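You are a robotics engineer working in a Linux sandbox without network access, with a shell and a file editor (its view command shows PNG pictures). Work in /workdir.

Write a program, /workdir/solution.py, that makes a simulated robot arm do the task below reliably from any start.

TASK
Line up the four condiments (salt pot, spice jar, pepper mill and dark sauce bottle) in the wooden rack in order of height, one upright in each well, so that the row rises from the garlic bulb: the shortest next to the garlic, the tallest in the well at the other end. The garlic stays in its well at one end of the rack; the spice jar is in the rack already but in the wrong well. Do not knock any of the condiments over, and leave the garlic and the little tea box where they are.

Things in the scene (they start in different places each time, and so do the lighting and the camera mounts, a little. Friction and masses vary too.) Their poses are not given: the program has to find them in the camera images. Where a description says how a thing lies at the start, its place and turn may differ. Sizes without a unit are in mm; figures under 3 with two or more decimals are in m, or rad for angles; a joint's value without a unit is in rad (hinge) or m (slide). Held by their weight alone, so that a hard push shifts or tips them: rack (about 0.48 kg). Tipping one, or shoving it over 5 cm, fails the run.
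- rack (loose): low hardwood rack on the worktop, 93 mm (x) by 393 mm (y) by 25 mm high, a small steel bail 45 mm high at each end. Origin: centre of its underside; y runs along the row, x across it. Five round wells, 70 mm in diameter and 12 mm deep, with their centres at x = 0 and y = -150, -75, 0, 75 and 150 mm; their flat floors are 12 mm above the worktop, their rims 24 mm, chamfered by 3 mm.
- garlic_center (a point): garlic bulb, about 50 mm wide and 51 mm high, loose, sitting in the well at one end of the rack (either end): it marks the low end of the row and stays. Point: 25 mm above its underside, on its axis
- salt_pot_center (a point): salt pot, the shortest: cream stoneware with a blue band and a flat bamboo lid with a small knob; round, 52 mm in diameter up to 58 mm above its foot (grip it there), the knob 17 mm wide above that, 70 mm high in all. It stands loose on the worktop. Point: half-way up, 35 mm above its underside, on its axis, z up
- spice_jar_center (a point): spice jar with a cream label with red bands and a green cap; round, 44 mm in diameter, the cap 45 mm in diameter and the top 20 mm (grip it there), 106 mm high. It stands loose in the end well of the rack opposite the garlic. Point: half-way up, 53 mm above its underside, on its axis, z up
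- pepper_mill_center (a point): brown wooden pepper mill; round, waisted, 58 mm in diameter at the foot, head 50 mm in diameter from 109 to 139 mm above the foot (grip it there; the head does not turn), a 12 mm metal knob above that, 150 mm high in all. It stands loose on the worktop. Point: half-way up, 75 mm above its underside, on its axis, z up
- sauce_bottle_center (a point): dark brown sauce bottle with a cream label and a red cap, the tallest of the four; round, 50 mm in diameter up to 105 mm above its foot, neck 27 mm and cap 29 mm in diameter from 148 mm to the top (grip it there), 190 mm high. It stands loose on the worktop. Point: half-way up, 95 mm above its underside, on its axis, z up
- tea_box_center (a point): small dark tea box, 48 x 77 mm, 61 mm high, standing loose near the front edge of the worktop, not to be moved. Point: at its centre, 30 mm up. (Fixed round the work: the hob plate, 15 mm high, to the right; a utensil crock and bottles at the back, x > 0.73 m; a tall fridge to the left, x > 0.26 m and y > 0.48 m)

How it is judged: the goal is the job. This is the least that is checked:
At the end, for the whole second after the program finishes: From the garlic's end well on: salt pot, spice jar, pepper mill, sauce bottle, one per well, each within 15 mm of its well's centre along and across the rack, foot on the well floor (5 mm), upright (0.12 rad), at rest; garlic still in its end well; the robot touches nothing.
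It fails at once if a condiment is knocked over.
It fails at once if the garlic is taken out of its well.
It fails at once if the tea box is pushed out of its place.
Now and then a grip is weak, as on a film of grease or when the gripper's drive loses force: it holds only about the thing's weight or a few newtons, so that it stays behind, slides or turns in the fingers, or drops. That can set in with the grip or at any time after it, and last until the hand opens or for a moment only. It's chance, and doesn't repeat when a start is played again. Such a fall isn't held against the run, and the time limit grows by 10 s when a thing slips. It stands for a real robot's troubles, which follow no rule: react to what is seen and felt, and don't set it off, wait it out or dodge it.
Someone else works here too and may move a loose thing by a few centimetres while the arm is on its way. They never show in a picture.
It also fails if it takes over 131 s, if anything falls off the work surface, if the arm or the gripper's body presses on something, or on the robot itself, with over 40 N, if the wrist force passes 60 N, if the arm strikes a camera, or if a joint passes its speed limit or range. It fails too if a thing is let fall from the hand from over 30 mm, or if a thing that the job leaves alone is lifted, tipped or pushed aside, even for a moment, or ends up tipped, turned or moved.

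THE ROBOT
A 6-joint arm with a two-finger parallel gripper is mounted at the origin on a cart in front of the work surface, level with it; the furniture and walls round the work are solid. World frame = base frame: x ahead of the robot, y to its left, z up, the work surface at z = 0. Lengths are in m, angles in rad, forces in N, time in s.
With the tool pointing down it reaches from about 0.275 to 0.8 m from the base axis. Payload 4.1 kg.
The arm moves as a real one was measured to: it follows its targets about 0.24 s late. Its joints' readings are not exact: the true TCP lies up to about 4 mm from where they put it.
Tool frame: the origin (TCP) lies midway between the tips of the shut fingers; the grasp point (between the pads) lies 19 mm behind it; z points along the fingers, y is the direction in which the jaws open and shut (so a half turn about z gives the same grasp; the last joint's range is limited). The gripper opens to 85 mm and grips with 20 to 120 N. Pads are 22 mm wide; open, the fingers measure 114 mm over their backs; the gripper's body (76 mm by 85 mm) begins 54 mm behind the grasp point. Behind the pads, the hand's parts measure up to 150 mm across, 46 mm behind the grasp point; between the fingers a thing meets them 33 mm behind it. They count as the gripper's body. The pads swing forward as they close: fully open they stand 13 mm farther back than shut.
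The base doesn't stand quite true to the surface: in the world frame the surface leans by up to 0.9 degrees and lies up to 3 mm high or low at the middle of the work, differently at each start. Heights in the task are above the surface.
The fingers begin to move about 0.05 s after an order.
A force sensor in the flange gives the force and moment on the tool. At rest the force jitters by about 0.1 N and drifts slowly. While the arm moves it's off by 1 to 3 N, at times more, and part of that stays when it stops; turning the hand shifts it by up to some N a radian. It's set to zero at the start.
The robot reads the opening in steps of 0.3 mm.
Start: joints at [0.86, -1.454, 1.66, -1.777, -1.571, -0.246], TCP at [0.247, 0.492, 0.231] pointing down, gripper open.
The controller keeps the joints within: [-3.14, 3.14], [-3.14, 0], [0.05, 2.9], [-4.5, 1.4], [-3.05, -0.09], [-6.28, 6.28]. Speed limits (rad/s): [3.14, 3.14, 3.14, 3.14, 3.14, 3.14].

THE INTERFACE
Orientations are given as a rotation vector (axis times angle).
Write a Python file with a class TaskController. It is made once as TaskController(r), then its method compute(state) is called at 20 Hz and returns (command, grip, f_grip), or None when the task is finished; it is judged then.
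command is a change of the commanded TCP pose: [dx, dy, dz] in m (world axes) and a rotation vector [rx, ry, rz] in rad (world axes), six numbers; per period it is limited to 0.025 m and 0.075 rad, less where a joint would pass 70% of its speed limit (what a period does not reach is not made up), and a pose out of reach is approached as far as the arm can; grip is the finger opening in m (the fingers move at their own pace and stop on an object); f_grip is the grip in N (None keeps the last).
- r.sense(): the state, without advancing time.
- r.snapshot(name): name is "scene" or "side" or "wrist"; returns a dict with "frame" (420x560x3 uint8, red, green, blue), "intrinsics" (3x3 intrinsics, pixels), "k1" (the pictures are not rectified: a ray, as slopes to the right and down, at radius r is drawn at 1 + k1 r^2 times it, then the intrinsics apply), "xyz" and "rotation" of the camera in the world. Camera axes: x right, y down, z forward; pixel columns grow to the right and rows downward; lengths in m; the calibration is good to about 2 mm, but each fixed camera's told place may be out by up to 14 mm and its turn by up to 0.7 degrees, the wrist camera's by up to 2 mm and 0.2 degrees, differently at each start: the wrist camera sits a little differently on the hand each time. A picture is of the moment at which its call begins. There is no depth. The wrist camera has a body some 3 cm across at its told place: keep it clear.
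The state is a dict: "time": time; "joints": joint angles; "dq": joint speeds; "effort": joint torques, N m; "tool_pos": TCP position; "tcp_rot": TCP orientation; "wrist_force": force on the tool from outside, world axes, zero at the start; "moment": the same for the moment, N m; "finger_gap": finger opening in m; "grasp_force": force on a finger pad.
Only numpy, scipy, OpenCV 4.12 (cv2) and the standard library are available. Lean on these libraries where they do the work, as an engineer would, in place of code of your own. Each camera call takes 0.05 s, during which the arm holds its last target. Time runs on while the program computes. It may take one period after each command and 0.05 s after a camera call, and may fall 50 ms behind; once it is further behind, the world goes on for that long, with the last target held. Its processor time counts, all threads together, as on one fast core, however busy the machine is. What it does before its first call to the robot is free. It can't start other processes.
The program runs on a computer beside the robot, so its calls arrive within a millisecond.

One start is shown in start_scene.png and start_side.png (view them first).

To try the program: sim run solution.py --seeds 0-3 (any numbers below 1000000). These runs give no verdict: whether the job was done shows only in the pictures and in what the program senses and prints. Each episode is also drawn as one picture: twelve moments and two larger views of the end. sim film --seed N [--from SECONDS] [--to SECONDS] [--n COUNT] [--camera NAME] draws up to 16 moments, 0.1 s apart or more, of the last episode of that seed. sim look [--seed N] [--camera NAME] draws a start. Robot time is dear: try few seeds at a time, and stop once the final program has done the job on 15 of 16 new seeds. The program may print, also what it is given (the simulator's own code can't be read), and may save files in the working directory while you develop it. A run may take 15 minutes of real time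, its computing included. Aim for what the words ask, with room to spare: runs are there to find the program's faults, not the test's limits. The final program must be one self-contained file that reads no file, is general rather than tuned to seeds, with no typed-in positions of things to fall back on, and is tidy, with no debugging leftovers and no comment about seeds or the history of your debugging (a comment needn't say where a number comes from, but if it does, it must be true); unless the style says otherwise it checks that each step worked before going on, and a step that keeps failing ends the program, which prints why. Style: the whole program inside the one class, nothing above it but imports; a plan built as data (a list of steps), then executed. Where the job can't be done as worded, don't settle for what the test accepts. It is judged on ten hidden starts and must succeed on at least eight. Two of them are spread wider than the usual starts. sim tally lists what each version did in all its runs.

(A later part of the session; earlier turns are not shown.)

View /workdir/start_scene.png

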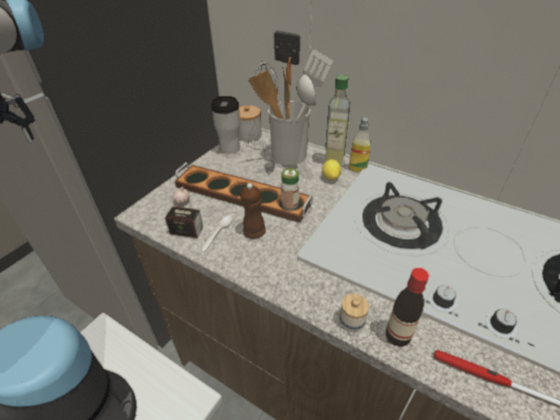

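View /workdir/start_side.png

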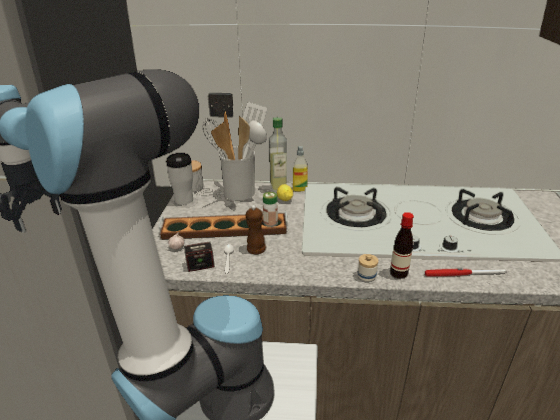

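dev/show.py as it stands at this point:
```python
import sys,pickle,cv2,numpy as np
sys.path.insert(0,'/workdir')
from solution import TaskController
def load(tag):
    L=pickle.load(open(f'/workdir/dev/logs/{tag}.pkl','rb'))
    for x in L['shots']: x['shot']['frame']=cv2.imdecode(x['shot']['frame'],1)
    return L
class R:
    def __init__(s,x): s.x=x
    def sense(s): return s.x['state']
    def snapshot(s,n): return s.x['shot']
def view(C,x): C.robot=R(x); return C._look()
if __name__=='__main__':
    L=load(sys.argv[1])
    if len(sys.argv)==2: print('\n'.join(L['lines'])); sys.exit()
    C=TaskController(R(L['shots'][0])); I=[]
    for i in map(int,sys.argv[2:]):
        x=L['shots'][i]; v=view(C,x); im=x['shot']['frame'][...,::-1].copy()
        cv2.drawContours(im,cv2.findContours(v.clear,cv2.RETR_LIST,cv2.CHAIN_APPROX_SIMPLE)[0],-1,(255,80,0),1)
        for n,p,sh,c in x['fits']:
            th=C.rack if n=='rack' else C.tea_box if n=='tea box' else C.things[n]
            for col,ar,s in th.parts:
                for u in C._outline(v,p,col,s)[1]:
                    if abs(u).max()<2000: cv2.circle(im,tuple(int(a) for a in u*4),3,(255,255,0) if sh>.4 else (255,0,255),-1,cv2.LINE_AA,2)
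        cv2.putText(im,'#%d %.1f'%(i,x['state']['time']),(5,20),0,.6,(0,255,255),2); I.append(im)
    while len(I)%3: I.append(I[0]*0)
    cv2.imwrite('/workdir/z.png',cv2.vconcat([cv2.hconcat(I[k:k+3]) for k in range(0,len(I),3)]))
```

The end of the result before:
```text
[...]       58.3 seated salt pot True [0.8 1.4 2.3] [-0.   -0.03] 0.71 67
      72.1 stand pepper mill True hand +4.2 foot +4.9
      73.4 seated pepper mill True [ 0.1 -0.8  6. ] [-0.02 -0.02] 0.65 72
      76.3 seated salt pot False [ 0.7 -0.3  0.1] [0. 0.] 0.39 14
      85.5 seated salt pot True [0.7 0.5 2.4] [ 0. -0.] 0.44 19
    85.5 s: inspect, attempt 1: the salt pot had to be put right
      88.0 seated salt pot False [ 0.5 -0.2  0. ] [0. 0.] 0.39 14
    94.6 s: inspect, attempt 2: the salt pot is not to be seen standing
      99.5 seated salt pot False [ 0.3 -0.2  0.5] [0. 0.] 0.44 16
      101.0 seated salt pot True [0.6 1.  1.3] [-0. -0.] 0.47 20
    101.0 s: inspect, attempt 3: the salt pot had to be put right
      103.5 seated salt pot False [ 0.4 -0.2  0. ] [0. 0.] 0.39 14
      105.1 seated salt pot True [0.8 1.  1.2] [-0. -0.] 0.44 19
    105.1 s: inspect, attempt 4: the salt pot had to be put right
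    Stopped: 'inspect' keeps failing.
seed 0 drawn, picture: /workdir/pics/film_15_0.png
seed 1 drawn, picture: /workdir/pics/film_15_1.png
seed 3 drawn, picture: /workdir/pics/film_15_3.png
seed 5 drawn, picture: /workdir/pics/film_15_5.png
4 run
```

```bash
cd /workdir; python3 dev/show.py 4f3242 | awk '$1>11 && $1<24'| cut -c1-170; python3 dev/show.py 08b077 | awk '$1>63 && $1<67'| cut -c1-170 | grep salt;python3 dev/show.py 4f3242 | awk '$1>75 && $1<86'| cut -c1-170 | grep salt
```

```text
11.37 #5 fit spice jar [575.5 292.5   5. ] [0. 0.] d [ 0.7 -0.3  0.3] 0.44 32
11.37 #5 fit spice jar [575.5 292.5   5. ] [0. 0.] d [ 0.7 -0.3  0.3] 0.44 32
11.37 #5 fit spice jar [563.1 323.1   4.8] [0. 0.] d [ 0.3 -5.6  0. ] 0.11 7
11.37 #5 fit spice jar [614.8 309.2   4.8] [0. 0.] d [4.  0.5 0. ] 0.11 6
11.37 #5 fit rack [591.6 138.3  -0.1] [-0.001  0.001] d [ 0.3 -0.5  0.2] 0.99 151
11.37 #5 fit tea box [561.4 278.1  -0.2] [-0.  0.] d [-2.5  6.2  0. ] 0.57 36
11.37 #5 fit tea box [580.8 227.7  -0.2] [-0.  0.] d [-3.1 -0.3  0. ] 0.14 12
11.37 #5 fit tea box [563.5 253.6  -0.2] [-0.  0.] d [ 3.6  1.7 -0. ] 0.45 35
11.37 #5 fit tea box [555.5 206.8  -0.2] [-0.  0.] d [-0.4 -5.2 -0.1] 0.15 11
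12.37 #6 fit spice jar [577.  292.9   5.2] [0. 0.] d [1.5 0.4 0.2] 0.44 43
12.37 #6 fit spice jar [577.2 293.1   5.2] [0. 0.] d [-2.4  4.6  0.2] 0.44 43
12.37 #6 fit spice jar [548. 283.   5.] [0. 0.] d [ 0.5 -1.5 -0. ] 0.02 1
12.37 #6 fit spice jar [568.3 316.7   5. ] [0. 0.] d [ 0.8  0.2 -0. ] 0.19 9
12.37 #6 fit rack [591.8 138.1   0.4] [-0.002 -0.001] d [ 0.2 -0.2  0.5] 0.99 157
12.37 #6 fit tea box [562.7 274.6  -0.1] [ 0. -0.] d [ 1.3 -3.6  0.1] 0.54 44
12.37 #6 fit tea box [577.  246.8  -0.2] [-0.  0.] d [-4.4 20.7  0. ] 0.26 25
12.37 #6 fit tea box [590.9 325.1  -0.2] [0. 0.] d [-6.6 -1.1 -0. ] 0.29 10
12.37 #6 fit tea box [572.4 286.5  -0.1] [-0.  0.] d [-1.   0.4  0. ] 0.25 20
12.96 #7 HELD spice jar [12.3  2.4 63.9] [-0.096 -0.012] d [ -2.6 -12.9  11.2] 0.78 73 gap 44.3 gf 41.0 [ 2.8 -4.1  2.1] [576. 293.  80.]
12.96 ROUTE [[0.576, 0.292, 0.139, -1.481], [0.577, 0.209, 0.139, -1.483], [0.582, 0.177, 0.139, -1.485], [0.588, 0.166, 0.139, -1.487], [0.594, 0.144, 0.139, -1.487]] ro
13.06 #8 HELD spice jar [16.4  3.3 63.2] [-0.138 -0.021] d [-0.5 -4.1  0.7] 0.77 73 gap 44.3 gf 41.0 [ 2.9 -4.   2.1] [576. 292.  80.]
13.16 #9 HELD spice jar [16.4  3.5 63.3] [-0.139 -0.024] d [-0.7 -4.2  0.5] 0.77 73 gap 44.3 gf 40.8 [ 2.5 -3.7 -1.4] [575. 292.  81.]
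13.26 #10 HELD spice jar [15.6  3.1 63.4] [-0.129 -0.02 ] d [-0.4 -3.3  0.5] 0.76 72 gap 44.3 gf 40.8 [ 2.3 -3.6 -1.8] [575. 292.  83.]
13.36 #11 HELD spice jar [13.9  3.2 63.6] [-0.112 -0.019] d [-0.6 -1.6  0.3] 0.79 74 gap 44.3 gf 40.8 [ 2.9 -3.6 -1.5] [575. 292.  88.]
13.46 #12 HELD spice jar [16.2  3.4 63.1] [-0.135 -0.021] d [-0.6 -3.9  0.7] 0.79 75 gap 44.3 gf 40.8 [ 2.8 -3.5 -0.8] [575. 292.  94.]
13.56 #13 HELD spice jar [15.7  3.7 63.1] [-0.13  -0.025] d [-1.  -3.5  0.7] 0.80 75 gap 44.3 gf 40.8 [ 2.2 -4.2  0.3] [576. 292. 102.]
13.66 #14 HELD spice jar [15.1  3.7 63.3] [-0.123 -0.025] d [-1.  -2.8  0.5] 0.81 75 gap 44.3 gf 40.8 [ 2.8 -4.6 -1.2] [576. 292. 109.]
13.76 #15 HELD spice jar [15.   3.4 63.6] [-0.124 -0.023] d [-0.8 -2.7  0.1] 0.78 73 gap 44.3 gf 40.8 [ 3.6 -4.8 -1. ] [576. 292. 117.]
13.86 #16 HELD spice jar [15.6  3.3 63.2] [-0.129 -0.021] d [-0.6 -3.4  0.4] 0.81 75 gap 44.3 gf 40.8 [ 2.7 -4.6 -1. ] [576. 292. 124.]
13.96 #17 HELD spice jar [15.5  3.5 63.5] [-0.129 -0.023] d [-0.8 -3.2  0.1] 0.79 74 gap 44.3 gf 40.8 [ 3.  -4.1 -0.7] [576. 292. 131.]
14.06 #18 HELD spice jar [15.5  3.4 63.3] [-0.128 -0.022] d [-0.6 -3.2  0.3] 0.80 75 gap 44.3 gf 40.8 [ 2.7 -4.7 -1.6] [576. 292. 135.]
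14.16 #19 HELD spice jar [14.7  3.3 63.7] [-0.122 -0.022] d [-0.7 -2.5 -0. ] 0.80 75 gap 44.3 gf 40.8 [ 2.3 -4.3 -1.2] [576. 292. 137.]
14.26 #20 HELD spice jar [14.4  3.8 63.4] [-0.117 -0.026] d [-1.2 -2.2  0.2] 0.81 75 gap 44.3 gf 40.8 [ 3.  -4.2 -1.8] [575. 292. 138.]
14.36 #21 HELD spice jar [17.2  3.7 62.9] [-0.145 -0.025] d [-0.8 -5.   0.5] 0.79 74 gap 44.3 gf 40.8 [ 2.9 -4.1 -1.3] [575. 291. 139.]
14.61 #22 HELD spice jar [15.   3.5 63.2] [-0.124 -0.023] d [-0.8 -2.8  0.4] 0.78 73 gap 44.3 gf 40.8 [ 2.9 -4.  -1.1] [576. 286. 139.]
16.16 #23 HELD spice jar [15.6  4.3 63.1] [-0.13  -0.031] d [-0.8 -0.7  0. ] 0.78 73 gap 44.3 gf 40.8 [ 2.5 -5.2 -1.2] [581. 294.  98.]
17.66 #24 HELD spice jar [15.8  3.6 63.1] [-0.132 -0.023] d [ 0.8 -0.1  0. ] 0.79 74 gap 44.3 gf 41.3 [ 1.7 -5.7  6.7] [583. 295.  82.]
17.66 stand spice jar True hand +5.0 foot +5.0 [0.579 0.288 0.013] [ 1.7 -5.7  6.7]
19.81 #25 fit spice jar [578.4 298.5  17.4] [0.022 0.004] d [-2.  11.  -0.1] 1.00 46
19.81 #25 fit rack [591.4 139.4   0.2] [-0.002 -0.001] d [-0.4  1.4 -0.2] 0.97 141
19.81 #25 fit tea box [561.  283.7  -0.1] [ 0. -0.] d [-1.7  9.1 -0. ] 0.56 24
19.81 #25 fit tea box [578.  231.2  -0.1] [ 0. -0.] d [ 3.3  0.7 -0. ] 0.31 19
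19.81 #25 fit tea box [560.6 288.2  -0.1] [ 0. -0.] d [ 5.9  5.6 -0. ] 0.56 23
19.81 #25 fit tea box [581.7 257.5  -0.1] [ 0. -0.] d [ 3. -5. -0.] 0.24 12
19.81 #25 fit spice jar [579.7 300.8  15.8] [ 0.008 -0.015] d [ 1.3  2.3 -1.6] 1.00 45
21.12 #26 fit spice jar [578.3 298.4  17.1] [0.021 0.004] d [-0.1 -0.1 -0.3] 1.00 72
21.12 #26 fit rack [591.6 139.    0.2] [-0.002 -0.001] d [ 0.2 -0.5  0. ] 1.00 141
21.12 #26 fit tea box [562.1 280.4  -0.1] [ 0. -0.] d [-0.6  5.9  0. ] 0.58 37
21.12 #26 fit tea box [560.  236.8  -0.1] [ 0. -0.] d [-2.7  2.3 -0. ] 0.30 27
21.12 #26 fit tea box [575.3 289.7  -0.1] [ 0. -0.] d [ 4.6 -4.9 -0. ] 0.28 17
21.12 #26 fit tea box [590.4 232.2  -0.1] [ 0. -0.] d [-4.3 -2.3 -0. ] 0.08 7
22.07 #27 fit spice jar [578.3 298.2  16.7] [0.021 0.004] d [-0.  -0.2 -0.4] 0.95 92
22.07 #27 fit rack [591.8 138.8   0.4] [-0.002 -0.002] d [ 0.2 -0.2  0.2] 1.00 151
22.07 #27 fit tea box [563.3 277.4  -0.1] [ 0. -0.] d [ 1.1 -3.   0. ] 0.54 43
22.07 #27 fit tea box [563.8 226.7  -0.2] [ 0. -0.] d [ 1.6  2.3 -0.1] 0.17 14
22.07 #27 fit tea box [617.8 342.2  -0.1] [ 0. -0.] d [-0.3  1.8  0. ] 0.00 0
22.07 #27 fit tea box [581.1 257.8  -0.1] [ 0. -0.] d [ 2.9 -2.6  0. ] 0.17 16
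22.62 #28 HELD spice jar [-0.3  2.6 76.5] [-0.001 -0.013] d [-2.4  0.3 -0.8] 0.87 84 gap 44.0 gf 41.0 [ 2.7 -3.8  2.3] [578. 298.  92.]
22.62 ROUTE [[0.578, 0.298, 0.151, -1.487], [0.58, 0.213, 0.151, -1.488], [0.584, 0.178, 0.151, -1.489], [0.59, 0.164, 0.151, -1.49], [0.594, 0.139, 0.151, -1.49]] room 0
22.73 #29 HELD spice jar [ 0.   2.5 76.4] [-0.004 -0.012] d [ 0.2 -0.3  0.1] 0.88 85 gap 44.0 gf 41.0 [ 2.6 -3.7  2.7] [578. 298.  92.]
22.82 #30 HELD spice jar [-1.1  1.9 76.6] [ 0.007 -0.007] d [ 0.6  0.9 -0.1] 0.90 87 gap 44.0 gf 40.8 [ 2.6 -3.7 -0.8] [578. 298.  93.]
22.93 #31 HELD spice jar [ 0.   2.7 76.3] [-0.004 -0.014] d [-0.  -0.3  0.2] 0.89 86 gap 44.0 gf 40.8 [ 2.3 -3.9 -1.2] [578. 298.  95.]
23.02 #32 HELD spice jar [-1.5  1.9 76.6] [ 0.012 -0.006] d [ 0.6  1.3 -0.1] 0.91 88 gap 44.0 gf 40.8 [ 2.9 -3.8 -0.8] [578. 298. 100.]
23.12 #33 HELD spice jar [-0.3  2.6 76.4] [ 0.    -0.014] d [-0.   0.1  0.1] 0.90 87 gap 44.0 gf 40.8 [ 2.4 -4.  -1.4] [578. 298. 106.]
23.23 #34 HELD spice jar [-0.8  2.5 76.3] [ 0.005 -0.012] d [0.  0.5 0.2] 0.88 85 gap 44.0 gf 40.8 [ 2.5 -3.8 -0.3] [578. 298. 114.]
23.32 #35 HELD spice jar [-1.1  2.4 76.4] [ 0.008 -0.011] d [0.1 0.8 0.1] 0.90 87 gap 44.0 gf 40.8 [ 2.  -3.6 -1.6] [578. 298. 121.]
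23.43 #36 HELD spice jar [-0.7  2.5 76.4] [ 0.004 -0.012] d [0.1 0.4 0.1] 0.89 86 gap 44.0 gf 40.8 [ 3.4 -4.3 -1.2] [578. 298. 129.]
23.52 #37 HELD spice jar [-0.8  2.2 76.5] [ 0.005 -0.01 ] d [ 0.3  0.6 -0. ] 0.89 86 gap 44.0 gf 40.8 [ 2.  -3.3 -1. ] [578. 298. 136.]
23.62 #38 HELD spice jar [-0.4  3.1 76.3] [ 0.001 -0.018] d [-0.5  0.1  0.2] 0.90 87 gap 44.0 gf 40.8 [ 1.2 -4.1 -1.4] [578. 298. 143.]
23.73 #39 HELD spice jar [-0.4  2.9 76.4] [ 0.001 -0.016] d [-0.3  0.1  0.1] 0.90 87 gap 44.0 gf 40.8 [ 1.9 -4.2 -1.5] [578. 298. 147.]
23.82 #40 HELD spice jar [-0.7  2.4 76.4] [ 0.004 -0.012] d [0.1 0.5 0.1] 0.89 86 gap 44.0 gf 40.8 [ 2.7 -4.2 -1.5] [578. 298. 149.]
23.93 #41 HELD spice jar [-1.4  2.1 76.5] [ 0.011 -0.009] d [ 0.4  1.2 -0. ] 0.90 87 gap 44.0 gf 40.8 [ 2.8 -4.2 -1.4] [578. 298. 150.]
64.98 #269 fit salt pot [607.9 209.2  10.6] [0. 0.] d [0.1 0.1 0. ] 0.03 1
64.98 #269 fit salt pot [607.9 209.2  10.6] [0. 0.] d [0.1 0.1 0. ] 0.03 1
66.47 #270 fit salt pot [608.5 206.7  10.6] [-0.  0.] d [ 0.7 -2.5  0. ] 0.41 18
66.47 #270 fit salt pot [606.4 255.8  10.6] [0. 0.] d [ 2.6  2.6 -0. ] 0.27 12
66.47 #270 fit salt pot [597.3 198.1  10.6] [ 0. -0.] d [-2.5 -3.1 -0. ] 0.20 10
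66.47 #270 fit salt pot [647.8 209.6  10.6] [-0. -0.] d [ 3.9  4.4 -0. ] 0.10 5
66.47 #270 fit salt pot [608.6 206.7  11.2] [-0.     0.003] d [ 0.1 -0.   0.6] 0.41 18
76.28 #297 fit salt pot [600.7  64.   10.7] [-0. -0.] d [ 0.4  1.  -0. ] 0.39 14
76.28 #297 fit salt pot [600.7  64.   10.7] [0.002 0.   ] d [ 0.3  1.  -0. ] 0.39 14
77.80 #298 fit salt pot [601.4  65.   10.8] [-0. -0.] d [1.1 2.  0. ] 0.40 17
77.80 #298 fit salt pot [580.4 110.3  10.7] [-0. -0.] d [ 0.  -0.7 -0. ] 0.26 14
77.80 #298 fit salt pot [616.3  40.9  10.7] [-0. -0.] d [-0.1  1.9 -0. ] 0.34 15
77.80 #298 fit salt pot [614.9  71.5  10.7] [-0. -0.] d [-1.5 -3.5 -0. ] 0.25 13
82.10 #300 fit salt pot [605.2  66.5  10.8] [-0. -0.] d [4.8 3.5 0.1] 0.76 52
82.10 #300 fit salt pot [605.2  66.5  12.3] [0. 0.] d [1.8 0.5 7.4] 0.78 54
82.10 #300 fit salt pot [608.5 174.1   4.8] [-0. -0.] d [-1.8  3.1 -0.1] 0.44 7
82.10 #300 fit salt pot [630.1 -10.5   4.1] [-0. -0.] d [-1.3  0.5 -0.8] 0.33 24
85.50 #301 fit salt pot [601.6  64.9  12.3] [0. 0.] d [-3.6 -1.6  0. ] 0.45 20
85.50 #301 fit salt pot [616.2  42.5  12.3] [0. 0.] d [-1.  4. -0.] 0.27 12
85.50 #301 fit salt pot [586.   38.2  12.3] [0. 0.] d [ 0.8 -0.2 -0. ] 0.34 15
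85.50 #301 fit salt pot [610.6 112.3  12.3] [0. 0.] d [-2.6 -2.2 -0. ] 0.28 15
85.50 #301 fit salt pot [601.6  64.8  12.6] [ 0. -0.] d [-0.  -0.1  0.4] 0.44 19
```

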